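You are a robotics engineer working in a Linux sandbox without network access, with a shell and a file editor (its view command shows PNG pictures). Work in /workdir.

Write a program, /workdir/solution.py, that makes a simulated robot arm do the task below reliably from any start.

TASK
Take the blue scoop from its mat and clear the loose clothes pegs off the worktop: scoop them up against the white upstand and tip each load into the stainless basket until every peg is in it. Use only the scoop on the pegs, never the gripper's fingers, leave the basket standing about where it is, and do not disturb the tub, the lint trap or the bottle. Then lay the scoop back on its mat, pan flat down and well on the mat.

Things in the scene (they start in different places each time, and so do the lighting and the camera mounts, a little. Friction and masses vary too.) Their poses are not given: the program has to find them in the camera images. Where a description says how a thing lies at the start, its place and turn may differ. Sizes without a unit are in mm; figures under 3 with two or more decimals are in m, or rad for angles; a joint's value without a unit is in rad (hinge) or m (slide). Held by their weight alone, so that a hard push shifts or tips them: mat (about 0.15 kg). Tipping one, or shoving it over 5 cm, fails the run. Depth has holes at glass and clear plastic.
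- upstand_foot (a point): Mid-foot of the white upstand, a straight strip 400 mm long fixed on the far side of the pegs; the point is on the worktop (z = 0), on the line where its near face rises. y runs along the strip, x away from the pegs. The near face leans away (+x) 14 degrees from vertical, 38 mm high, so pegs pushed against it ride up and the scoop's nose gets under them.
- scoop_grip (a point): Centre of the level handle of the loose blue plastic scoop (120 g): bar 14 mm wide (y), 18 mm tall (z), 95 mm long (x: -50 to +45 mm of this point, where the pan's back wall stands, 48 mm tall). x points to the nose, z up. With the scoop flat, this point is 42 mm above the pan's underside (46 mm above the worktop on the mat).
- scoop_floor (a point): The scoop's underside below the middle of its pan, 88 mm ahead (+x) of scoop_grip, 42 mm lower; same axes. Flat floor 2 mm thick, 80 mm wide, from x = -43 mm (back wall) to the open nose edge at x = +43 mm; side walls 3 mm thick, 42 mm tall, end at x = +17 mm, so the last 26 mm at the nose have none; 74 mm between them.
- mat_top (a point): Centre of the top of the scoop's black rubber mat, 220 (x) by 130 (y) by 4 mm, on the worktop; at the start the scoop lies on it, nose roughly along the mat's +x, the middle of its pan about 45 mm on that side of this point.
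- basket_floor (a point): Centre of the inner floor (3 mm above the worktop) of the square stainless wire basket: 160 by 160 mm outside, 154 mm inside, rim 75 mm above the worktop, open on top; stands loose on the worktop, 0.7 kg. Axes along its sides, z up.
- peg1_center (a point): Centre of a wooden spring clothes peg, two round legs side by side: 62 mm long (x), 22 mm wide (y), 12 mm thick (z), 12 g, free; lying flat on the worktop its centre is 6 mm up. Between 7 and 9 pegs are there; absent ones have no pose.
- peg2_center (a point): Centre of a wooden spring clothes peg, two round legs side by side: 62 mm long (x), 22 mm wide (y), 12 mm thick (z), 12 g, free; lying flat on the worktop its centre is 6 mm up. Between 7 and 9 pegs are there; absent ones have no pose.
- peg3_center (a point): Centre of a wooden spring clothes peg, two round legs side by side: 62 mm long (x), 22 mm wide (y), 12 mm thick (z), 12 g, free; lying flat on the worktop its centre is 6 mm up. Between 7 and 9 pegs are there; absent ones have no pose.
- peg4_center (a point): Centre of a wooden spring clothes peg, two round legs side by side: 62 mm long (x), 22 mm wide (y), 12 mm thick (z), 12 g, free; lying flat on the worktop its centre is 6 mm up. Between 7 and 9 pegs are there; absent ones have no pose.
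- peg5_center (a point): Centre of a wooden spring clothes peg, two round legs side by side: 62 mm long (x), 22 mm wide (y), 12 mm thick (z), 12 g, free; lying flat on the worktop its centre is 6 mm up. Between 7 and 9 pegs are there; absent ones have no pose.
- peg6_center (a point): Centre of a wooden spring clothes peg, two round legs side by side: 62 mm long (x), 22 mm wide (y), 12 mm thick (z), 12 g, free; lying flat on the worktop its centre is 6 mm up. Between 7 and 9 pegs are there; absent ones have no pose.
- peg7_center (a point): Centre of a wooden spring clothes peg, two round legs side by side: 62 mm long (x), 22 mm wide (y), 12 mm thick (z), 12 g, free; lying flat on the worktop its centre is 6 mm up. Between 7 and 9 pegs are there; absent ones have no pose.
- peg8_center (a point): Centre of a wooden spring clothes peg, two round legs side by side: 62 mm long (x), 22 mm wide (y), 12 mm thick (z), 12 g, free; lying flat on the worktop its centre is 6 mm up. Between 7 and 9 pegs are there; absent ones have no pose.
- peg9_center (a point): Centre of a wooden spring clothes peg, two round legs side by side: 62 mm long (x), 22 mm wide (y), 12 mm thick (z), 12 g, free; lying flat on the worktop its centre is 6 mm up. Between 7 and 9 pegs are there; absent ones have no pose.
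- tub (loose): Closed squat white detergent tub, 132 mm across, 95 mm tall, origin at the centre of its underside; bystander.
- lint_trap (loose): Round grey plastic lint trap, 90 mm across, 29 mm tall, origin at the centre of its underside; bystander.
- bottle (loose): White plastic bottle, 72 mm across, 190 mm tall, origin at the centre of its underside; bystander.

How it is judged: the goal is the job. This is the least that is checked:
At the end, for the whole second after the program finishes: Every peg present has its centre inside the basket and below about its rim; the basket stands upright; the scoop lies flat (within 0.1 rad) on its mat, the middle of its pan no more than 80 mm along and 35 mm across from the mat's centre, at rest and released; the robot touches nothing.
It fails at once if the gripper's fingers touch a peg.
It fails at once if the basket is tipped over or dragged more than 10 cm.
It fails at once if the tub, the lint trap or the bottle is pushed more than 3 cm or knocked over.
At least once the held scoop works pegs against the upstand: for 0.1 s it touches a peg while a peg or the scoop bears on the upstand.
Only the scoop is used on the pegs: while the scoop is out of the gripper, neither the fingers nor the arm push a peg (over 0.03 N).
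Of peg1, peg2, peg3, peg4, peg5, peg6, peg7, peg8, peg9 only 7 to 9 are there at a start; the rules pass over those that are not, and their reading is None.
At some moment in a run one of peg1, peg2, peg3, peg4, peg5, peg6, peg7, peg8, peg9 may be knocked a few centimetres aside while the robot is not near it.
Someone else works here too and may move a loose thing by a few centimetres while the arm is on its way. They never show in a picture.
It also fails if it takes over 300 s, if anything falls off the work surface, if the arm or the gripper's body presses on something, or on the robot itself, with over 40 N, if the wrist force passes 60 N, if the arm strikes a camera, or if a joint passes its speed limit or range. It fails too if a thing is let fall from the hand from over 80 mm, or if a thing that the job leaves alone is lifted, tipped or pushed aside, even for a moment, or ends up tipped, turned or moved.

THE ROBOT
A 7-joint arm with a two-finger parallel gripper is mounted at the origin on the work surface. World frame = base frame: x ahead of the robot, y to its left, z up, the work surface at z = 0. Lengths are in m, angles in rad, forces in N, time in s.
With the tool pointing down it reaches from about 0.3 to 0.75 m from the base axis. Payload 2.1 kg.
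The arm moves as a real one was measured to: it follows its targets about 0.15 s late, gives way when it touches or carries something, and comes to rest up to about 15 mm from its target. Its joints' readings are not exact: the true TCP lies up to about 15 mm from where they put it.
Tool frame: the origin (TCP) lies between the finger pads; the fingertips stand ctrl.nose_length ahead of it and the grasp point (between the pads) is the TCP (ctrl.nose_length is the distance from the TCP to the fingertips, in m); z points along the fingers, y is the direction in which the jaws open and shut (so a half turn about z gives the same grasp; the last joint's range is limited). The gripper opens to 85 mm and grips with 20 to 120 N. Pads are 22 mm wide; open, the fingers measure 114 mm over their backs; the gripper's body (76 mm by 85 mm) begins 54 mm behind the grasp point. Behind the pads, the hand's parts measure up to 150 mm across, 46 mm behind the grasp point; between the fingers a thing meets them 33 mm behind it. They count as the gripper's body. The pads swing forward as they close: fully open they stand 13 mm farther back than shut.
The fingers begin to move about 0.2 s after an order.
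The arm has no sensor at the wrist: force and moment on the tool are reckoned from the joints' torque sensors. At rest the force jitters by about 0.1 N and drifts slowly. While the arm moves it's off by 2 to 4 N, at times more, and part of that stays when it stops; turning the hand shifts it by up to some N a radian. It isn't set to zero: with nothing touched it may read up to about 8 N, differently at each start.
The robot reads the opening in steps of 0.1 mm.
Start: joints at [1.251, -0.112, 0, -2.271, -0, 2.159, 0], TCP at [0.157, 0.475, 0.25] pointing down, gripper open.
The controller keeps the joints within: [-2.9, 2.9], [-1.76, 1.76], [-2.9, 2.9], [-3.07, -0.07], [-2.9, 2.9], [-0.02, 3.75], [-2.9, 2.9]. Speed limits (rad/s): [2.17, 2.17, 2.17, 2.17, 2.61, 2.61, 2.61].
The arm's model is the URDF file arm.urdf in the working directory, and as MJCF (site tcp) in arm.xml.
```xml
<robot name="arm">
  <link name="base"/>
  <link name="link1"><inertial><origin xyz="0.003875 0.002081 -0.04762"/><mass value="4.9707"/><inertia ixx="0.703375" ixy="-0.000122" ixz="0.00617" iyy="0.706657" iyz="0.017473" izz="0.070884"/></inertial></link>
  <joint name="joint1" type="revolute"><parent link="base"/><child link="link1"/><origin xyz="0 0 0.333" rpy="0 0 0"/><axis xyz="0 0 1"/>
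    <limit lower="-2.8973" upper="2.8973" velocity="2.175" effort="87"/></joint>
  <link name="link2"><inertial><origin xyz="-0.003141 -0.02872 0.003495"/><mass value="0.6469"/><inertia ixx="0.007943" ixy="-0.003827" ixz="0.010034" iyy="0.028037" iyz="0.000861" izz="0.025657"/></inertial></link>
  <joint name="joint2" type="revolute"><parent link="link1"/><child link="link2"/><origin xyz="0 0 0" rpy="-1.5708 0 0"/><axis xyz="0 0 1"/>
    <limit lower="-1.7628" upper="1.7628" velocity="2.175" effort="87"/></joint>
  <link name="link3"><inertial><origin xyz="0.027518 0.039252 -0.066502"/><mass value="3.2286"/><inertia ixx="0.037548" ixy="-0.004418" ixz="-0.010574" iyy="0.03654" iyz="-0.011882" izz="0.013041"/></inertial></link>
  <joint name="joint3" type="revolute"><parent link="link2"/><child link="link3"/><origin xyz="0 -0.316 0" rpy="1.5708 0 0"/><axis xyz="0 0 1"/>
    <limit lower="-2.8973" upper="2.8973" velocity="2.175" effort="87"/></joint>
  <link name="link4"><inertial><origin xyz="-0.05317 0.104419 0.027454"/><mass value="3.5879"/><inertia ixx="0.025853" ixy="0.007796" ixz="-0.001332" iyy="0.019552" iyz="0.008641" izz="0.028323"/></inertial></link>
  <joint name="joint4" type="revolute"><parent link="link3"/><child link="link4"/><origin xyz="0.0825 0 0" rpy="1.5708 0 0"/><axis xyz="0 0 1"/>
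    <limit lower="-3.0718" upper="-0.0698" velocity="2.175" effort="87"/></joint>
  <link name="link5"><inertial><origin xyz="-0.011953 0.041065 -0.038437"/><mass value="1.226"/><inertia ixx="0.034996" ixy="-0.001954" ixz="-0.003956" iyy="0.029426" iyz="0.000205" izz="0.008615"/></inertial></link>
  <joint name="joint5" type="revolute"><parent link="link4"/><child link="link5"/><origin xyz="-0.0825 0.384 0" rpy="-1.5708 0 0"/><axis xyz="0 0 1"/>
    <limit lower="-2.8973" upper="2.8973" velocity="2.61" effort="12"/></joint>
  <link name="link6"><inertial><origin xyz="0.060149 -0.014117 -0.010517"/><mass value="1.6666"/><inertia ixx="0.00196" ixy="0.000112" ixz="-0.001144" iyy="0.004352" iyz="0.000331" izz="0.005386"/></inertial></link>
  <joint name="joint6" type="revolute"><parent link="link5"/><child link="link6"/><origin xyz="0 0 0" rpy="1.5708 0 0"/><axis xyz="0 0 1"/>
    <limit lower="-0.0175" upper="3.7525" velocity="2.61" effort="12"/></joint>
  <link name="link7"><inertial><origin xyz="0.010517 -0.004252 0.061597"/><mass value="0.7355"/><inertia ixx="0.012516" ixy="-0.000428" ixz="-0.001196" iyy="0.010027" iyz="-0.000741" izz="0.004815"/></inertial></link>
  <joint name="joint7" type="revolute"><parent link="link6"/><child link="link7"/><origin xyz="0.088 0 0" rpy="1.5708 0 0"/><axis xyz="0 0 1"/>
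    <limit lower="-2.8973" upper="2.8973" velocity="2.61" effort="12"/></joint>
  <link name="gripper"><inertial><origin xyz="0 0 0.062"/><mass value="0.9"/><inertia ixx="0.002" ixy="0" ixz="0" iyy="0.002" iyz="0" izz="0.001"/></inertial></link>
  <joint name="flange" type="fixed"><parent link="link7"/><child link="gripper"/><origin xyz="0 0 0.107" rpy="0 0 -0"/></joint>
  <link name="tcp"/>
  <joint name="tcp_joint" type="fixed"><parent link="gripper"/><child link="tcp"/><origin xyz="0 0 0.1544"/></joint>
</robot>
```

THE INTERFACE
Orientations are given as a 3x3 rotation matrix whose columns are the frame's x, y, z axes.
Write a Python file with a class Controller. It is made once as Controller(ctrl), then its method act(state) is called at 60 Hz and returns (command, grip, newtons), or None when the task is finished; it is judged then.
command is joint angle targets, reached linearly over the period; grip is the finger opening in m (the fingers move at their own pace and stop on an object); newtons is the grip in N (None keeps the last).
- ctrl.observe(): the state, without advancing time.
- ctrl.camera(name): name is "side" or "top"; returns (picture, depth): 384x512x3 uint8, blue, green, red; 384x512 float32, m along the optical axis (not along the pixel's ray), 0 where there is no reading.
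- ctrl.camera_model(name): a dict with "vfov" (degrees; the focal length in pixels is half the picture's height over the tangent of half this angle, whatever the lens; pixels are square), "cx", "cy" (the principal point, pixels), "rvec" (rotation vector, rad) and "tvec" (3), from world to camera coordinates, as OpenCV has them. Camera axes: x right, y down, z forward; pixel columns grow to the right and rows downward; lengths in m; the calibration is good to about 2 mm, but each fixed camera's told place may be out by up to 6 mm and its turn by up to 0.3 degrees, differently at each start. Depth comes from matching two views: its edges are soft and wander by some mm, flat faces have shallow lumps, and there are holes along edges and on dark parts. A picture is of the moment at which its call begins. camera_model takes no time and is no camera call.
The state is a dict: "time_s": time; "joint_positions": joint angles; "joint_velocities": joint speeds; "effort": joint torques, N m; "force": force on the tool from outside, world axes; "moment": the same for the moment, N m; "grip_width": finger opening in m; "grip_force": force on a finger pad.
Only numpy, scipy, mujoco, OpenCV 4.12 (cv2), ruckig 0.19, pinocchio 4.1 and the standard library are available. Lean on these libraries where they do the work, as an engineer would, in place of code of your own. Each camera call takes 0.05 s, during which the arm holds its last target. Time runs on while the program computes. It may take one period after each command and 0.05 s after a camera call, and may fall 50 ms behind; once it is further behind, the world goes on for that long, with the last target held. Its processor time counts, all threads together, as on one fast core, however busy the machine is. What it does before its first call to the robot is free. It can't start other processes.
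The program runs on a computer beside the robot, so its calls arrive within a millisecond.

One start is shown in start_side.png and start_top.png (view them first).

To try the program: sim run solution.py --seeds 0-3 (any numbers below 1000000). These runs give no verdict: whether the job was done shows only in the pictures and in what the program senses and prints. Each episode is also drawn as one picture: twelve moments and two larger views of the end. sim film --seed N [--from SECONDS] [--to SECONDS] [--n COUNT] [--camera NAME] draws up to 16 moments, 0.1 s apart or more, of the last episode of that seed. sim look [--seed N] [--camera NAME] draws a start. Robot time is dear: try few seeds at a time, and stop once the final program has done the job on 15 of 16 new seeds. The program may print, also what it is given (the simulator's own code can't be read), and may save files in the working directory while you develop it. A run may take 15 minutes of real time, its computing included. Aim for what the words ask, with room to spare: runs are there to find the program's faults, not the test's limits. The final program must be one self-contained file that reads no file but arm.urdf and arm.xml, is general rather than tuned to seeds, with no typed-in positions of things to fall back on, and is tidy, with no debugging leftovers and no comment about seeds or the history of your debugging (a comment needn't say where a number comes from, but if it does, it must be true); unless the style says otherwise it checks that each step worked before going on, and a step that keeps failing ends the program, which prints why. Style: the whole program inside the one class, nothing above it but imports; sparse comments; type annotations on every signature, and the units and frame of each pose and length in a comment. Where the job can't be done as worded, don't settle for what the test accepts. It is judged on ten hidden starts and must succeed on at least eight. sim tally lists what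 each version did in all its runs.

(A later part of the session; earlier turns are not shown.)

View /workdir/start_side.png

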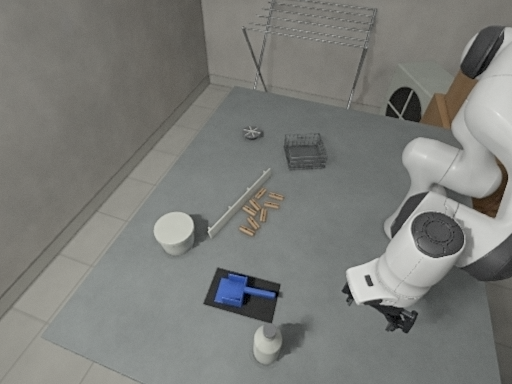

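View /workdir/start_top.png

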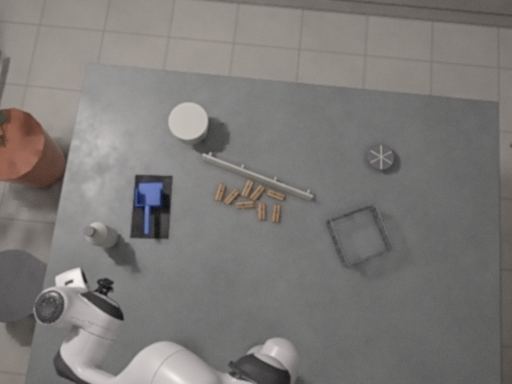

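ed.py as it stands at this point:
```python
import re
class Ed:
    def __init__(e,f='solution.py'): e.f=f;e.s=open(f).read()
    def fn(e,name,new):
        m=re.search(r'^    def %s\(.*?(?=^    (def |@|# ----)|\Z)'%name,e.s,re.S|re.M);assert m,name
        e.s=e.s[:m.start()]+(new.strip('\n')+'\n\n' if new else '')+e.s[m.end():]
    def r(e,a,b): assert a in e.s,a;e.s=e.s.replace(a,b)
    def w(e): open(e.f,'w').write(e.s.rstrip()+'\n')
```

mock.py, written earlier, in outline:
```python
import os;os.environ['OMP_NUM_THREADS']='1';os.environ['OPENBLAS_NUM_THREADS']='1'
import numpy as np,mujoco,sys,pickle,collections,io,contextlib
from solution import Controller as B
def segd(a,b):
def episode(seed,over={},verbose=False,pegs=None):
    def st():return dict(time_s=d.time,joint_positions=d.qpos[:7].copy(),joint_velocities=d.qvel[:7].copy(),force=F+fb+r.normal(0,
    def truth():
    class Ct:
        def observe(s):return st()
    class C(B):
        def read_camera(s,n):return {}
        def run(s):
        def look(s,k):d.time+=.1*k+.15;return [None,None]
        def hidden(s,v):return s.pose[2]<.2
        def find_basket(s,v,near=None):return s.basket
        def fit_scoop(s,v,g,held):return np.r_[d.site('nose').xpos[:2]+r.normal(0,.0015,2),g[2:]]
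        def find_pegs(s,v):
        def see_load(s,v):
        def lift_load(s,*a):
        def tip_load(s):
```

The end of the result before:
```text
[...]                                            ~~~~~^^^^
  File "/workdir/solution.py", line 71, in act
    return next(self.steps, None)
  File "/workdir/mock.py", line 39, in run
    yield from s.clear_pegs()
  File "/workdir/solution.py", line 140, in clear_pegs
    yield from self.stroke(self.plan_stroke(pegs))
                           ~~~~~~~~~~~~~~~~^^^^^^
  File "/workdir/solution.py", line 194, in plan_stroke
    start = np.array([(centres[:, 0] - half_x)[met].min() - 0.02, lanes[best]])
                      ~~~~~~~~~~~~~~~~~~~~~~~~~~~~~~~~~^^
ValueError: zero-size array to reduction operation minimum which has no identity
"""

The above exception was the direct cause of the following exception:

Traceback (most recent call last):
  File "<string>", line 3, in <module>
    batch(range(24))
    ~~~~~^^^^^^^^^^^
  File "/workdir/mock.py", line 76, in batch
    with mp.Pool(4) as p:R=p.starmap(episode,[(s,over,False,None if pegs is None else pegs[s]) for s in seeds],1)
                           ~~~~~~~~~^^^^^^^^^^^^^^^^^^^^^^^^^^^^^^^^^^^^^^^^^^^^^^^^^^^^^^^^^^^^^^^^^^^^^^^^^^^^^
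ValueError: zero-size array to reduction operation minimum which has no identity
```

```bash
cd /workdir; python - <<'E'
from ed import *
e=Ed()
e.r('''        best = np.argmax((inside - 0.7 * (1 - inside - outside)).sum(axis=1))
''','''        best = np.argmax((inside - self.STRADDLE * (1 - inside - outside)).sum(axis=1) + 3 * inside.max(axis=1))
''')
e.r('    WIGGLE = ()\n','    WIGGLE = ()\n    STRADDLE = 0.7\n')
e.r('''            yield from self.tip_load()
''','''            if len(self.see_load(self.look(1)[0])) > 10:
                yield from self.tip_load()
''')
e.r('''    def hidden(''','''    def see_load(self, view: dict) -> np.ndarray:
        """xy (m, nose frame) of the points of a 2 mm grid over the pan at which wood shows."""
        pose = self.measured_pose()
        local = np.stack(np.mgrid[-0.09:0.04:0.002, -0.08:0.08:0.002, 0.01:0.011], axis=-1)[:, :, 0]
        points = local @ self.axes(pose).T + pose[:3]
        lifted = (view["wood"] > 0.05) & (view["height"] > pose[2] - 0.07)
        seen = cv2.remap(lifted.astype(np.float32), self.project(view["camera"], points), None, cv2.INTER_LINEAR)
        return local[seen > 0.5, :2]

    def hidden(''')
e.w()
E
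time python -c "
from mock import *
R=batch(range(48))
print(sorted([(round(x[2]),x[0]) for x in R])[-5:],sorted([(round(x[3],2),x[0]) for x in R])[-5:])
batch(range(48),dict(WIGGLE=(0.006,-0.012)))
batch(range(48),dict(WIGGLE=(0.,)))
batch(range(48),dict(CARRY_PITCH=-.22))
batch(range(48),dict(CARRY_PITCH=-.55))
batch(range(48),dict(STRADDLE=0.2))
"
```

```text
{} {'jam': 0.27, 'strokes': 6.38, 'empty': 1.81, 'spill': 0.02, 'left': 0.71, 'fail': 0.23, 't': 116.52} tmax 272 F 78 v 1.80
   FAIL 1 Stopped: out of time with 1 left on the worktop 272 pegs [[27, 119, 89]] spill 0
   FAIL 3 Stopped: the way to pose [ 0.48 -0.16  0.14 -0.38 -0.4   0.  ] is out of reach 66 pegs [[-38, -103, 15], [-89, -66, 180], [-90, -115, 77]] spill 0
   FAIL 11 Stopped: the way to pose [ 0.38 -0.09  0.01 -0.37  0.12  0.  ] is out of reach 45 pegs [[-23, -32, 94], [-82, -83, 14], [-4, -16, 91], [-103, -48, 31]] spill 0
   FAIL 19 Stopped: the way to pose [ 0.48 -0.15  0.14 -0.37 -0.4   0.  ] is out of reach 45 pegs [[-26, -52, 56], [-16, 54, 74], [-59, -9, 149], [-84, -106, 142], [-26, -110, 59], [-88, -54, 150]] spill 0
   FAIL 20 Stopped: out of time with 1 left on the worktop 272 pegs [[36, 13, 92]] spill 0
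   FAIL 22 Stopped: out of time with 1 left on the worktop 269 pegs [[45, -51, 94]] spill 0
   FAIL 27 Stopped: the way to pose [ 0.51 -0.07  0.14 -0.37 -0.4   0.  ] is out of reach 25 pegs [[-78, -87, 168], [-38, -113, 53], [-44, 56, 27], [-104, -15, 162], [-66, -47, 1], [-101, 26, 165]] spill 0
   FAIL 35 Stopped: the way to pose [ 0.48 -0.16  0.14 -0.38 -0.4   0.  ] is out of reach 25 pegs [[-105, -11, 170], [-75, -115, 5], [-56, 17, 122], [-37, -66, 51], [-88, -43, 172]] spill 0
   FAIL 40 Stopped: out of time with 1 left on the worktop 265 pegs [[27, -4, 92]] spill 0
   FAIL 41 Stopped: out of time with 1 left on the worktop 264 pegs [[25, -44, 88]] spill 0
   FAIL 43 Stopped: the way to pose [ 0.38 -0.11  0.01 -0.37  0.12  0.  ] is out of reach 45 pegs [[-101, -110, 146], [-81, -18, 56], [-63, -87, 166], [-42, -59, 164], [-21, 17, 112]] spill 0
[(39, 14), (41, 3), (45, 43), (67, 22), (78, 20)] [(np.float64(1.73), 42), (np.float64(1.74), 2), (np.float64(1.8), 0), (np.float64(1.8), 8), (np.float64(1.8), 24)]
{'WIGGLE': (0.006, -0.012)} {'jam': 0.17, 'strokes': 6.71, 'empty': 2.1, 'spill': 0.06, 'left': 0.73, 'fail': 0.25, 't': 121.12} tmax 272 F 78 v 1.80
   FAIL 1 Stopped: out of time with 1 left on the worktop 272 pegs [[27, 119, 89]] spill 0
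   FAIL 3 Stopped: the way to pose [ 0.48 -0.16  0.14 -0.38 -0.4   0.  ] is out of reach 66 pegs [[-38, -103, 15], [-89, -66, 180], [-90, -115, 77]] spill 0
   FAIL 11 Stopped: the way to pose [ 0.38 -0.09  0.01 -0.37  0.12  0.  ] is out of reach 45 pegs [[-23, -32, 94], [-82, -83, 14], [-4, -16, 91], [-103, -48, 31]] spill 0
   FAIL 19 Stopped: the way to pose [ 0.48 -0.15  0.14 -0.37 -0.4   0.  ] is out of reach 48 pegs [[-26, -52, 56], [-16, 54, 75], [-59, -9, 149], [-84, -106, 142], [-26, -110, 59], [-88, -54, 150]] spill 0
   FAIL 20 Stopped: out of time with 1 left on the worktop 272 pegs [[36, 13, 92]] spill 0
   FAIL 22 Stopped: out of time with 1 left on the worktop 269 pegs [[45, -51, 94]] spill 0
   FAIL 27 Stopped: the way to pose [ 0.51 -0.07  0.14 -0.37 -0.4   0.  ] is out of reach 25 pegs [[-78, -87, 168], [-38, -113, 53], [-44, 56, 27], [-104, -15, 162], [-66, -47, 1], [-101, 26, 165]] spill 0
   FAIL 35 Stopped: the way to pose [ 0.48 -0.16  0.14 -0.38 -0.4   0.  ] is out of reach 25 pegs [[-105, -11, 170], [-75, -115, 5], [-56, 17, 122], [-37, -66, 51], [-88, -43, 172]] spill 0
   FAIL 40 Stopped: out of time with 1 left on the worktop 265 pegs [[27, -4, 92]] spill 0
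   FAIL 41 Stopped: out of time with 1 left on the worktop 264 pegs [[25, -44, 88]] spill 0
   FAIL 43 Stopped: the way to pose [ 0.38 -0.11  0.01 -0.37  0.12  0.  ] is out of reach 45 pegs [[-101, -110, 146], [-81, -18, 56], [-63, -87, 166], [-42, -59, 164], [-21, 17, 112]] spill 0
   FAIL 46 Stopped: out of time with 1 left on the worktop 263 pegs [[46, -95, 69]] spill 0
{'WIGGLE': (0.0,)} {'jam': 0.19, 'strokes': 6.21, 'empty': 1.77, 'spill': 0.02, 'left': 0.71, 'fail': 0.23, 't': 114.15} tmax 272 F 78 v 1.80
   FAIL 1 Stopped: out of time with 1 left on the worktop 272 pegs [[27, 119, 89]] spill 0
   FAIL 3 Stopped: the way to pose [ 0.48 -0.16  0.14 -0.38 -0.4   0.  ] is out of reach 66 pegs [[-38, -103, 15], [-89, -66, 180], [-90, -115, 77]] spill 0
   FAIL 11 Stopped: the way to pose [ 0.38 -0.09  0.01 -0.37  0.12  0.  ] is out of reach 45 pegs [[-23, -32, 94], [-82, -83, 14], [-4, -16, 91], [-103, -48, 31]] spill 0
   FAIL 19 Stopped: the way to pose [ 0.48 -0.15  0.14 -0.37 -0.4   0.  ] is out of reach 46 pegs [[-26, -52, 56], [-16, 53, 74], [-59, -9, 149], [-84, -106, 142], [-26, -110, 59], [-88, -54, 150]] spill 0
   FAIL 20 Stopped: out of time with 1 left on the worktop 272 pegs [[36, 13, 92]] spill 0
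   FAIL 22 Stopped: out of time with 1 left on the worktop 269 pegs [[45, -51, 94]] spill 0
   FAIL 27 Stopped: the way to pose [ 0.51 -0.07  0.14 -0.37 -0.4   0.  ] is out of reach 25 pegs [[-78, -87, 168], [-38, -113, 53], [-44, 56, 27], [-104, -15, 162], [-66, -47, 1], [-101, 26, 165]] spill 0
   FAIL 35 Stopped: the way to pose [ 0.48 -0.16  0.14 -0.38 -0.4   0.  ] is out of reach 25 pegs [[-105, -11, 170], [-75, -115, 5], [-56, 17, 122], [-37, -66, 51], [-88, -43, 172]] spill 0
   FAIL 40 Stopped: out of time with 1 left on the worktop 265 pegs [[27, -4, 92]] spill 0
   FAIL 41 Stopped: out of time with 1 left on the worktop 264 pegs [[25, -44, 88]] spill 0
   FAIL 43 Stopped: the way to pose [ 0.38 -0.11  0.01 -0.37  0.12  0.  ] is out of reach 45 pegs [[-101, -110, 146], [-81, -18, 56], [-63, -87, 166], [-42, -59, 164], [-21, 17, 112]] spill 0
{'CARRY_PITCH': -0.22} {'jam': 0.21, 'strokes': 6.1, 'empty': 1.42, 'spill': 0.04, 'left': 0.27, 'fail': 0.12, 't': 113.16} tmax 272 F 72 v 1.63
   FAIL 1 Stopped: out of time with 1 left on the worktop 267 pegs [[25, 119, 90]] spill 0
   FAIL 11 Stopped: the way to pose [ 0.38 -0.1   0.01 -0.37  0.12  0.  ] is out of reach 44 pegs [[-23, -33, 92], [-82, -83, 14], [-7, -16, 92], [-103, -48, 31]] spill 0
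   FAIL 20 Stopped: out of time with 1 left on the worktop 272 pegs [[36, 13, 86]] spill 0
   FAIL 22 Stopped: out of time with 1 left on the worktop 270 pegs [[44, -49, 94]] spill 0
   FAIL 41 Stopped: out of time with 1 left on the worktop 270 pegs [[27, -55, 91]] spill 0
   FAIL 43 Stopped: the way to pose [ 0.38 -0.11  0.01 -0.37  0.12  0.  ] is out of reach 44 pegs [[-101, -110, 146], [-81, -18, 56], [-63, -87, 166], [-42, -59, 164], [-24, 16, 118]] spill 0
{'CARRY_PITCH': -0.55} {'jam': 0.19, 'strokes': 2.77, 'empty': 0.5, 'left': 5.62, 'fail': 0.9, 't': 51.39, 'spill': 0.0} tmax 270 F 45 v 6.40
   FAIL 0 Stopped: the basket is out of reach 1 pegs [[-100, 18, 88], [-98, 98, 163], [-50, 22, 166], [-45, -113, 32], [-64, -82, 42], [-71, -25, 34], [-31, 113, 66], [-102, -81, 38], [-51, 56, 1]] spill 0
   FAIL 1 Stopped: the way to pose [ 0.44 -0.36  0.06 -0.81  0.85  0.  ] is out of reach 116 pegs [[-29, -116, 35]] spill 0
   FAIL 2 Stopped: the basket is out of reach 1 pegs [[-80, 72, 108], [-43, -72, 49], [-49, 14, 78], [-96, -69, 19], [-34, -26, 41], [-36, 96, 159], [-101, 10, 1], [-102, -111, 7], [-31, -108, 66]] spill 0
   FAIL 3 Stopped: the way to pose [ 0.49 -0.16  0.14 -0.38 -0.55  0.  ] is out of reach 26 pegs [[-79, 61, 3], [-68, -5, 132], [-49, 41, 8], [-38, -103, 15], [-89, -66, 180], [-96, -13, 127], [-90, -115, 77]] spill 0
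   FAIL 5 Stopped: the basket is out of reach 1 pegs [[-72, -21, 9], [-20, 35, 78], [-63, 41, 100], [-103, 48, 91], [-68, -68, 145], [-77, 112, 148], [-105, -106, 38], [-44, -111, 9], [-32, 89, 67]] spill 0
   FAIL 6 Stopped: the basket is out of reach 1 pegs [[-95, -85, 170], [-55, 91, 71], [-82, -25, 177], [-96, 13, 7], [-26, -28, 67], [-103, 100, 180], [-77, 46, 161], [-51, -111, 34]] spill 0
   FAIL 7 Stopped: the basket is out of reach 48 pegs [[-65, -45, 46], [-42, -94, 91], [-89, -101, 138], [-104, -42, 32]] spill 0
   FAIL 8 Stopped: the basket is out of reach 31 pegs [[-54, -50, 38], [-91, 49, 14], [-38, 43, 25], [-66, -111, 57], [-45, -1, 11], [-104, -66, 64], [-103, 12, 10]] spill 0
   FAIL 9 Stopped: the way to pose [ 0.44 -0.36  0.06 -0.82  0.85  0.  ] is out of reach 1 pegs [[-81, 24, 20], [-45, -46, 173], [-38, 112, 178], [-52, 65, 168], [-99, -113, 141], [-36, -6, 36], [-36, -97, 162], [-102, 67, 89]] spill 0
   FAIL 10 Stopped: the basket is out of reach 28 pegs [[-42, -83, 163], [-78, -50, 17], [-66, 2, 31], [-74, -107, 174], [-100, 24, 2], [-26, -38, 122]] spill 0
   FAIL 11 Stopped: pose [ 0.53 -0.15  0.05 -0.37 -0.28  0.  ] is out of reach 68 pegs [[-80, -87, 8]] spill 0
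   FAIL 13 Stopped: the basket is out of reach 1 pegs [[-68, 73, 93], [-39, 110, 133], [-95, -64, 130], [-82, 7, 168], [-36, -79, 46], [-97, -104, 165], [-29, 30, 111], [-63, -27, 164], [-97, 88, 98]] spill 0
   FAIL 14 Stopped: the basket is out of reach 28 pegs [[-74, 47, 174], [-42, -23, 41], [-50, 108, 83], [-102, 98, 163], [-38, 16, 16]] spill 0
   FAIL 15 Stopped: the basket is out of reach 90 pegs [[-86, -86, 40], [-47, -115, 10], [-13, -68, 96]] spill 0
   FAIL 16 Stopped: the basket is out of reach 1 pegs [[-68, -93, 112], [-103, 86, 9], [-91, -24, 172], [-80, 14, 25], [-100, 46, 5], [-30, 42, 109], [-25, -79, 66], [-30, -28, 50]] spill 0
   FAIL 17 Stopped: the way to pose [ 0.43 -0.36  0.06 -0.82  0.85  0.  ] is out of reach 51 pegs [[-102, -61, 7], [-53, -113, 30], [-4, -47, 90], [-24, -38, 90], [-76, -80, 13]] spill 0
   FAIL 18 Stopped: the basket is out of reach 28 pegs [[-44, -50, 175], [-57, 33, 86], [-47, 114, 92], [-95, -76, 180], [-56, -21, 170], [-77, -110, 169], [-105, 45, 16], [-104, -26, 114]] spill 0
   FAIL 19 Stopped: the way to pose [ 0.48 -0.15  0.14 -0.37 -0.55  0.  ] is out of reach 46 pegs [[-26, -52, 56], [-16, 54, 74], [-59, -9, 149], [-84, -106, 142], [-26, -110, 59], [-88, -54, 150]] spill 0
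   FAIL 20 Stopped: out of time with 4 left on the worktop 270 pegs [[-52, -96, 32], [-67, -154, 88], [-100, -114, 96], [54, 15, 93]] spill 0
   FAIL 21 Stopped: the basket is out of reach 1 pegs [[-54, 48, 114], [-48, -70, 151], [-89, 104, 79], [-104, 34, 24], [-103, -112, 61], [-90, -27, 180], [-45, 115, 110]] spill 0
   FAIL 22 Stopped: the basket is out of reach 28 pegs [[-58, 25, 86], [-96, -30, 4], [-45, 82, 176], [-103, 102, 26], [-97, 49, 78], [-18, -58, 83], [-24, -1, 62]] spill 0
   FAIL 23 Stopped: the basket is out of reach 71 pegs [[-50, -85, 118], [-20, -58, 108], [-92, -100, 107]] spill 0
   FAIL 24 Stopped: the basket is out of reach 1 pegs [[-71, 17, 102], [-57, 86, 134], [-102, 70, 6], [-87, -81, 170], [-69, -47, 175], [-35, 104, 138], [-24, 15, 104], [-103, -114, 5]] spill 0
   FAIL 25 Stopped: the way to pose [ 0.44 -0.37  0.06 -0.8   0.85  0.  ] is out of reach 49 pegs [[-105, -65, 0], [-38, -81, 107], [-10, -3, 90], [-64, -113, 116], [-73, -28, 15]] spill 0
   FAIL 26 Stopped: the basket is out of reach 1 pegs [[-85, -99, 23], [-58, 31, 100], [-91, 46, 110], [-62, -57, 150], [-39, -24, 170], [-103, 100, 25], [-28, 106, 74], [-30, -99, 58], [-103, -25, 67]] spill 0
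   FAIL 27 Stopped: the way to pose [ 0.48 -0.14  0.14 -0.37 -0.55  0.  ] is out of reach 70 pegs [[-78, -87, 168], [-38, -113, 53]] spill 0
   FAIL 29 Stopped: the basket is out of reach 1 pegs [[-62, 4, 23], [-85, 66, 151], [-69, -108, 12], [-49, -61, 20], [-34, 56, 118], [-95, -41, 177], [-101, 109, 157], [-102, 28, 1], [-35, 105, 148]] spill 0
   FAIL 30 Stopped: the basket is out of reach 1 pegs [[-69, -94, 141], [-31, -40, 72], [-72, -5, 21], [-95, 93, 171], [-80, -40, 20], [-37, 91, 75], [-45, 36, 5]] spill 0
   FAIL 31 Stopped: the basket is out of reach 1 pegs [[-99, 40, 122], [-102, -103, 176], [-61, 31, 119], [-46, 81, 166], [-102, -12, 12], [-98, 108, 14], [-74, -58, 3], [-26, -87, 86]] spill 0
   FAIL 32 Stopped: the basket is out of reach 1 pegs [[-48, -60, 12], [-97, 86, 171], [-39, 54, 100], [-43, -107, 145], [-102, -19, 21], [-41, -29, 18], [-100, 56, 160], [-99, -102, 141], [-75, 108, 166]] spill 0
   FAIL 33 Stopped: the way to pose [ 0.45 -0.37  0.06 -0.81  0.85  0.  ] is out of reach 26 pegs [[-61, -59, 20], [-76, -111, 160], [-103, 6, 72], [-29, 31, 152], [-41, -23, 162], [-103, -46, 48], [-29, -114, 110]] spill 0
   FAIL 34 Stopped: the basket is out of reach 1 pegs [[-38, 88, 3], [-95, -26, 15], [-78, 39, 170], [-44, -113, 19], [-68, -53, 15], [-26, 27, 63], [-103, -115, 54]] spill 0
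   FAIL 35 Stopped: the way to pose [ 0.39 -0.07  0.01 -0.38  0.12  0.  ] is out of reach 25 pegs [[-105, -11, 170], [-75, -115, 5], [-56, 17, 122], [-37, -66, 51], [-88, -43, 172]] spill 0
   FAIL 37 Stopped: the basket is out of reach 1 pegs [[-49, -99, 16], [-67, 111, 33], [-94, 48, 51], [-51, -23, 175], [-105, -39, 152], [-40, 11, 153], [-22, 66, 111]] spill 0
   FAIL 38 Stopped: the way to pose [0.43 0.39 0.24 0.74 0.   0.  ] is out of reach 1 pegs [[-84, 51, 5], [-64, -84, 132], [-48, -23, 71], [-99, -8, 147], [-42, 76, 169], [-46, 28, 5], [-104, -102, 165]] spill 0
   FAIL 39 Stopped: the way to pose [ 0.45 -0.37  0.24 -0.69  0.    0.  ] is out of reach 89 pegs [[-59, -85, 105], [-31, -56, 152], [-100, -101, 89], [-22, -110, 107]] spill 0
   FAIL 40 Stopped: the basket is out of reach 1 pegs [[-46, 102, 124], [-27, -6, 108], [-43, -89, 115], [-101, -104, 38], [-74, 7, 68], [-73, 94, 119], [-102, -36, 159], [-103, 81, 128]] spill 0
   FAIL 41 Stopped: the way to pose [ 0.44 -0.37  0.06 -0.82  0.85  0.  ] is out of reach 71 pegs [[-41, -89, 149], [-16, -60, 105], [-104, -61, 57], [-101, -114, 34]] spill 0
   FAIL 42 Stopped: the basket is out of reach 1 pegs [[-68, 82, 146], [-67, -30, 1], [-65, -63, 13], [-65, 15, 3], [-50, -96, 7], [-97, 52, 168], [-101, -115, 139]] spill 0
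   FAIL 43 Stopped: the way to pose [ 0.38 -0.11  0.01 -0.37  0.12  0.  ] is out of reach 89 pegs [[-101, -111, 146]] spill 0
   FAIL 45 Stopped: the basket is out of reach 1 pegs [[-60, 61, 177], [-48, 29, 168], [-60, 107, 146], [-69, -30, 19], [-102, -1, 22], [-39, -78, 149], [-86, -110, 145], [-20, -35, 83], [-91, -77, 147]] spill 0
   FAIL 46 Stopped: the way to pose [0.43 0.39 0.24 0.73 0.   0.  ] is out of reach 1 pegs [[-98, -52, 160], [-98, 30, 2], [-41, 88, 143], [-33, -113, 115], [-64, 0, 14], [-92, 58, 3], [-101, -107, 117], [-46, -41, 159]] spill 0
   FAIL 47 Stopped: the basket is out of reach 27 pegs [[-78, -69, 177], [-90, 58, 5], [-44, 92, 110], [-103, -103, 15], [-97, 102, 130]] spill 0
{'STRADDLE': 0.2} {'jam': 0.23, 'strokes': 5.67, 'empty': 1.29, 'spill': 0.17, 'left': 0.83, 'fail': 0.21, 't': 106.15} tmax 269 F 240 v 1.86
   FAIL 3 Stopped: the way to pose [ 0.49 -0.16  0.14 -0.38 -0.4   0.  ] is out of reach 46 pegs [[-64, -10, 127], [-38, -103, 15], [-89, -66, 180], [-96, -13, 127], [-90, -115, 77]] spill 0
   FAIL 4 No peg is left on the worktop. 122 pegs [] spill 8
   FAIL 11 Stopped: the way to pose [ 0.38 -0.09  0.01 -0.37  0.12  0.  ] is out of reach 45 pegs [[-25, -33, 92], [-82, -83, 14], [-4, -16, 90], [-103, -48, 31]] spill 0
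   FAIL 19 Stopped: the way to pose [ 0.48 -0.15  0.14 -0.37 -0.4   0.  ] is out of reach 25 pegs [[-26, -52, 56], [-16, 54, 74], [-59, -9, 149], [-84, -106, 142], [-26, -110, 59], [-33, 132, 11], [-88, -54, 150]] spill 0
   FAIL 20 Stopped: out of time with 1 left on the worktop 269 pegs [[36, 13, 92]] spill 0
   FAIL 22 Stopped: out of time with 1 left on the worktop 269 pegs [[48, -34, 103]] spill 0
   FAIL 27 Stopped: the way to pose [ 0.39 -0.08  0.01 -0.37  0.12  0.  ] is out of reach 1 pegs [[-78, -87, 168], [-38, -113, 53], [-82, 67, 116], [-104, -15, 162], [-66, -47, 1], [-101, 26, 165], [-89, 115, 1]] spill 0
   FAIL 35 Stopped: the way to pose [ 0.51 -0.08  0.14 -0.38 -0.4   0.  ] is out of reach 1 pegs [[-66, 100, 25], [-105, -11, 170], [-75, -115, 5], [-56, 17, 122], [-37, -66, 51], [-36, 80, 27], [-88, -43, 172]] spill 0
   FAIL 40 Stopped: out of time with 1 left on the worktop 265 pegs [[46, 91, 83]] spill 0
   FAIL 43 Stopped: the way to pose [ 0.5  -0.12  0.14 -0.37 -0.4   0.  ] is out of reach 45 pegs [[-101, -110, 146], [-81, -18, 56], [-63, -87, 166], [-42, -59, 164], [-16, 16, 101]] spill 0

real	7m31.392s
user	28m45.278s
sys	0m0.760s
```

```bash
cd /workdir; python - <<'E'
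from ed import *
e=Ed('mock.py')
e.r('''        if (d.contact.geom==fg)''','''        if over.get('TRACE'):
            p,z,_=truth();l=np.c_[B.into(up,p[:,:2])*1e3,z*1e3,np.degrees(p[:,2]-up[2])%180,np.degrees(np.arcsin(d.xmat[-n:,6:8].clip(-1,1)))];no=d.site('nose').xpos
            L.append((d.time,np.r_[B.into(up,no[:2]),no[2],c.pose[4]]*1e3,F.copy(),l))
            if (l[:,0]>16).any() and abs(l[l[:,0].argmax(),1])<200:
                j=l[:,0].argmax();print('seed',seed)
                for t,a,b,l in L[-97::8]:print('%.2f'%t,a.round(),b.round(),l[j].round())
                print(L[-10][3].round().astype(int).tolist());break
        if (d.contact.geom==fg)''')
e.w()
E
for s in 1 20 22 41; do python -c "
from mock import *
episode($s,dict(TRACE=1))" > t$s.txt & done; wait; cat t1.txt t20.txt t22.txt t41.txt
```

```text
seed 1
72.97 [ -0. 111.  -0. 120.] [-4.  0.  5.] [ -5. 118.  13.  90.  -0.  82.]
73.10 [ -0. 111.  -0. 116.] [-4. -0.  6.] [ -5. 118.  13.  90.  -0.  82.]
73.23 [ -0. 111.   0.  97.] [-3. -0.  5.] [ -5. 118.  13.  90.  -0.  84.]
73.37 [ -0. 111.   0.  64.] [-2. -0.  4.] [ -5. 118.  13.  90.  -1.  85.]
73.50 [ -0. 111.   0.  29.] [-2. -0.  3.] [ -4. 119.  13.  90.  -1.  87.]
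73.63 [ -0. 111.   0.  -7.] [-0.  0.  1.] [ -4. 119.  13.  90.  -1.  88.]
73.77 [  0. 111.   3. -44.] [-0.  0. -0.] [ -3. 118.  16.  90.  -0.  83.]
73.90 [  1. 110.   7. -93.] [-0.  0. -0.] [ -1. 118.  19.  90.  -1.  75.]
74.03 [   2.  110.   14. -147.] [ 0.  0. -0.] [  0. 117.  27.  90.  -1.  73.]
74.17 [   3.  110.   23. -196.] [-0.  0. -0.] [  2. 118.  35.  90.  -1.  66.]
74.30 [   3.  110.   31. -232.] [ 0.  0. -0.] [  5. 118.  42.  94.  -1.  32.]
74.43 [  -0.  111.   42. -258.] [ 0.  0. -0.] [ 11. 119.  45.  98.   2. -28.]
74.57 [  -6.  111.   57. -281.] [ 0.  0. -0.] [ 16. 119.  43.  94.   2. -18.]
[[-14, 51, 25, 102, 47, -12], [-100, -424, 9, 174, 0, 0], [-137, -466, 9, 30, 0, 0], [-99, -468, 9, 62, 0, 0], [-130, -488, 16, 45, 11, -23], [-141, -439, 15, 172, 8, -30], [10, 119, 45, 98, 2, -24], [-34, 112, 40, 63, 6, -13]]
seed 20
12.20 [  1.  39.   3. 120.] [-5.  1.  3.] [-2. 15. 17. 90.  1. 75.]
12.33 [  1.  39.   3. 120.] [-7.  3.  4.] [-2. 15. 16. 90.  1. 75.]
12.47 [  1.  39.   3. 119.] [-4.  2.  2.] [-2. 15. 16. 90.  1. 75.]
12.60 [  0.  39.   3. 106.] [-6.  3.  5.] [-2. 15. 16. 90.  1. 75.]
12.73 [-0. 39.  0. 78.] [-1.  0.  1.] [-3. 15. 13. 90.  1. 75.]
12.87 [-0. 39.  0. 42.] [-4.  2.  3.] [-3. 15. 13. 90.  1. 75.]
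13.00 [-0. 39.  0.  7.] [-4.  2.  1.] [-3. 15. 13. 90.  1. 75.]
13.13 [ -0.  39.   1. -29.] [-2.  1.  2.] [-3. 15. 14. 90.  0. 75.]
13.27 [  1.  39.   5. -73.] [-0.  0. -0.] [-2. 15. 17. 90.  0. 74.]
13.40 [   3.   38.   12. -127.] [-7.  4. -1.] [-0. 14. 24. 90.  1. 74.]
13.53 [   5.   38.   21. -179.] [-1.  0. -0.] [ 2. 14. 33. 90.  1. 75.]
13.67 [   7.   38.   30. -220.] [-0.  0. -0.] [ 5. 14. 42. 90.  1. 66.]
13.80 [   8.   37.   41. -250.] [-0. -0. -0.] [ 17.  13.  45.  89.   1. -19.]
[[-66, -87, 6, 74, 0, 0], [-8, 15, 38, 90, 1, 76], [-105, -39, 6, 84, 0, 0], [-15, 61, 34, 53, 8, -25], [-26, -69, 6, 64, 0, 0], [-10, 114, 6, 90, 0, 0], [-45, -25, 6, 177, 0, 0], [-100, -114, 6, 96, 0, 0], [5, 14, 40, 90, 1, 68]]
seed 22
13.18 [ -0. -83.   0. 120.] [-5. -1.  5.] [ -3. -60.  13.  90.  -1.  74.]
13.32 [ -0. -83.   0. 118.] [-4. -1.  5.] [ -3. -60.  13.  90.  -1.  74.]
13.45 [ -1. -83.   0. 103.] [-4. -1.  4.] [ -3. -60.  13.  90.  -1.  75.]
13.58 [ -1. -83.   0.  73.] [-3. -0.  4.] [ -3. -60.  13.  90.  -0.  75.]
13.72 [ -1. -83.   0.  38.] [-2. -0.  2.] [ -3. -60.  13.  90.  -0.  75.]
13.85 [ -1. -83.   0.   2.] [-2. -0.  1.] [ -3. -60.  13.  90.  -0.  75.]
13.98 [ -0. -83.   2. -34.] [-2. -0.  0.] [ -3. -59.  15.  90.  -1.  74.]
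14.12 [  1. -83.   7. -80.] [-0. -0. -0.] [ -2. -59.  19.  90.  -1.  74.]
14.25 [   3.  -83.   15. -134.] [-0. -0. -0.] [  0. -59.  27.  90.  -1.  75.]
14.38 [   4.  -83.   24. -185.] [-0.  0. -0.] [  2. -59.  36.  90.  -1.  70.]
14.52 [   4.  -83.   31. -224.] [ 0. -0. -0.] [  5. -58.  41.  95.  -2.  36.]
14.65 [   1.  -83.   39. -253.] [ 0. -0. -0.] [  8. -58.  45. 104.   3. -19.]
14.78 [  -4.  -84.   52. -275.] [ 0. -0. -0.] [ 17. -57.  43. 104.   4. -15.]
[[-15, -113, 43, 103, -4, -13], [-58, 25, 6, 86, 0, 0], [-96, -30, 6, 4, 0, 0], [-45, 82, 6, 176, 0, 0], [-103, 102, 6, 26, 0, 0], [-97, 49, 6, 78, 0, 0], [7, -58, 45, 104, 3, -12], [-23, -1, 6, 65, 0, 0], [-35, -74, 37, 51, 8, -11]]
seed 41
74.92 [  0. -53.   0. 120.] [-3.  1.  3.] [ -4. -44.  14.  90.   0.  86.]
75.05 [  0. -53.   0. 120.] [-4.  1.  4.] [ -4. -44.  14.  90.   0.  86.]
75.18 [  0. -53.   0. 117.] [-4.  1.  5.] [ -4. -44.  14.  90.   0.  86.]
75.32 [ -0. -53.   0. 100.] [-4.  1.  5.] [ -4. -44.  14.  90.   0.  84.]
75.45 [ -0. -53.  -0.  69.] [-3.  0.  4.] [ -4. -44.  13.  90.   0.  82.]
75.58 [ -0. -53.  -0.  33.] [-3. -0.  3.] [ -3. -44.  13.  90.   0.  81.]
75.72 [ -0. -53.   0.  -2.] [-1. -0.  1.] [ -3. -44.  13.  90.   0.  81.]
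75.85 [ -0. -53.   1. -39.] [-3.  0. -1.] [ -3. -44.  14.  90.   0.  77.]
75.98 [  1. -52.   5. -86.] [-6.  1. -1.] [ -2. -43.  17.  90.   0.  77.]
76.12 [   3.  -52.   14. -140.] [ 0.  0. -0.] [  0. -42.  26.  90.   0.  76.]
76.25 [   6.  -52.   25. -190.] [ 0.  0. -0.] [  3. -43.  37.  90.   1.  77.]
76.38 [   6.  -53.   33. -228.] [-0. -0. -0.] [  5. -44.  45.  90.   1.  66.]
76.52 [   3.  -53.   42. -255.] [ 0. -0. -0.] [ 17. -44.  42.  88.  -2. -21.]
[[-11, -83, 37, 109, 3, 10], [-121, -389, 9, 168, 0, 0], [-141, -426, 9, 164, 0, 0], [-143, -466, 9, 157, 0, 0], [4, -44, 44, 90, 1, 69], [-123, -449, 13, 164, 0, 53], [-33, -46, 33, 46, 8, -7], [-100, -116, 6, 28, 0, 0]]
```

```bash
cd /workdir; python - <<'E'
from ed import *
e=Ed()
e.r('0.12, -0.40, 0.85','0.12, -0.30, 0.85')
e.fn('lift_load','''
    def lift_load(self) -> Generator:
        """Tilts the pan back and draws it away while low, so that no peg is carried over the upstand."""
        spot = self.pose[[0, 1, 3]]
        yield from self.move(*(self.roomy(self.pose_at(self.advanced(spot, x), z, pitch)) for x, z, pitch in self.LIFT), pace=self.LP)
''')
e.r('    WIGGLE = ()\n','''    WIGGLE = ()
    LP = 0.5
    LIFT = ((0.0, 0.015, -0.09), (-0.035, 0.028, -0.2), (-0.04, TRAVEL_Z, CARRY_PITCH))
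''')
e.r('''    def varied(''','''    def roomy(self, pose: np.ndarray) -> np.ndarray:
        """Pitches a pose that points away from the robot nose down as far as the folded elbow needs."""
        least = 0.335  # m from the base axis to the wrist
        lever, upright = 0.33, 0.408  # m from nose to wrist; pitch at which the wrist is over the nose
        along, across = self.into(pose[[0, 1, 3]], np.zeros(2))  # m, base axis in the nose's spot frame
        offset = along + np.sqrt(max(least ** 2 - across ** 2, 0.0))
        return np.r_[pose[:4], max(pose[4], upright + np.arcsin(np.clip(offset / lever, -1, 0.3))), pose[5]]

    def varied(''')
e.r('(self.pose_at(start, z, self.PUSH_PITCH) for','(self.roomy(self.pose_at(start, z, self.PUSH_PITCH)) for')
e.r('(self.pose_at(spot, z, self.PUSH_PITCH) for','(self.roomy(self.pose_at(spot, z, self.PUSH_PITCH)) for')
e.r('''            yield self.servo(self.pose + ahead * speed * self.DT, 2.5''','''            pose = self.roomy(self.varied(pitch=self.PUSH_PITCH) + ahead * speed * self.DT)
            yield self.servo(pose, 2.5''')
e.r('''            if not self.holding():
                raise RuntimeError("the scoop has left the gripper")
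''','''            if not self.holding():
                raise RuntimeError("the scoop has left the gripper")
            pegs = pegs[self.into(self.upstand, pegs[:, :2])[:, 0] < 0.012]
            if not len(pegs):
                raise RuntimeError("a peg lies behind the upstand")
''')
e.w()
e=Ed('mock.py')
e.r("[l for l in x[5] if 'pegs' in l][-1],","[l for l in x[5] if 'pegs' in l][-1][:70],")
e.w()
E
time python -c "
from mock import *
R=batch(range(64))
print(sorted([(round(x[2]),x[0]) for x in R])[-5:],sorted([(round(x[1]['t']),x[0]) for x in R])[-5:])
batch(range(64),dict(WIGGLE=(0.,)))
batch(range(64),dict(PUSH_PITCH=.06))
batch(range(64),dict(PUSH_PITCH=.22))
"
```

```text
{} {'jam': 0.31, 'strokes': 5.09, 'empty': 0.19, 'spill': 0.0, 'left': 0.02, 'fail': 0.02, 't': 104.85} tmax 163 F 66 v 1.67
   FAIL 43 Stopped: the way to pose [ 0.37 -0.36  0.14 -1.01 -0.3   0.  ] is out of reach 117 pegs [[-33, -25, 159]] spill 0
[(43, 60), (46, 28), (60, 7), (64, 55), (66, 21)] [(130, 46), (131, 58), (141, 15), (147, 61), (163, 44)]
{'WIGGLE': (0.0,)} {'jam': 0.27, 'strokes': 5.05, 'empty': 0.12, 'spill': 0.16, 'left': 0.05, 'fail': 0.03, 't': 104.84} tmax 148 F 66 v 1.67
   FAIL 4 No peg is left on the worktop. 140 pegs [] spill 10
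   FAIL 43 Stopped: the way to pose [ 0.37 -0.36  0.14 -1.01 -0.3   0.  ] is out of reach 117 pegs [[-33, -25, 159]] spill 0
{'PUSH_PITCH': 0.06} {'jam': 0.27, 'strokes': 4.98, 'empty': 0.16, 'spill': 0.0, 'left': 0.05, 'fail': 0.02, 't': 102.26} tmax 154 F 80 v 1.61
   FAIL 59 Stopped: the way to pose [ 0.37 -0.36  0.14 -1.01 -0.3   0.  ] is out of reach 64 pegs [[-19, -91, 90], [-94, -39, 24], [-55, -55, 49]] spill 0
{'PUSH_PITCH': 0.22} {'jam': 0.64, 'strokes': 5.2, 'empty': 0.36, 'spill': 0.0, 'left': 0.03, 'fail': 0.02, 't': 106.42} tmax 190 F 58 v 1.68
   FAIL 43 Stopped: the way to pose [ 0.37 -0.36  0.14 -1.01 -0.3   0.  ] is out of reach 101 pegs [[-49, -34, 1], [-30, -56, 1]] spill 0

real	6m48.550s
user	26m30.449s
sys	0m0.559s
```

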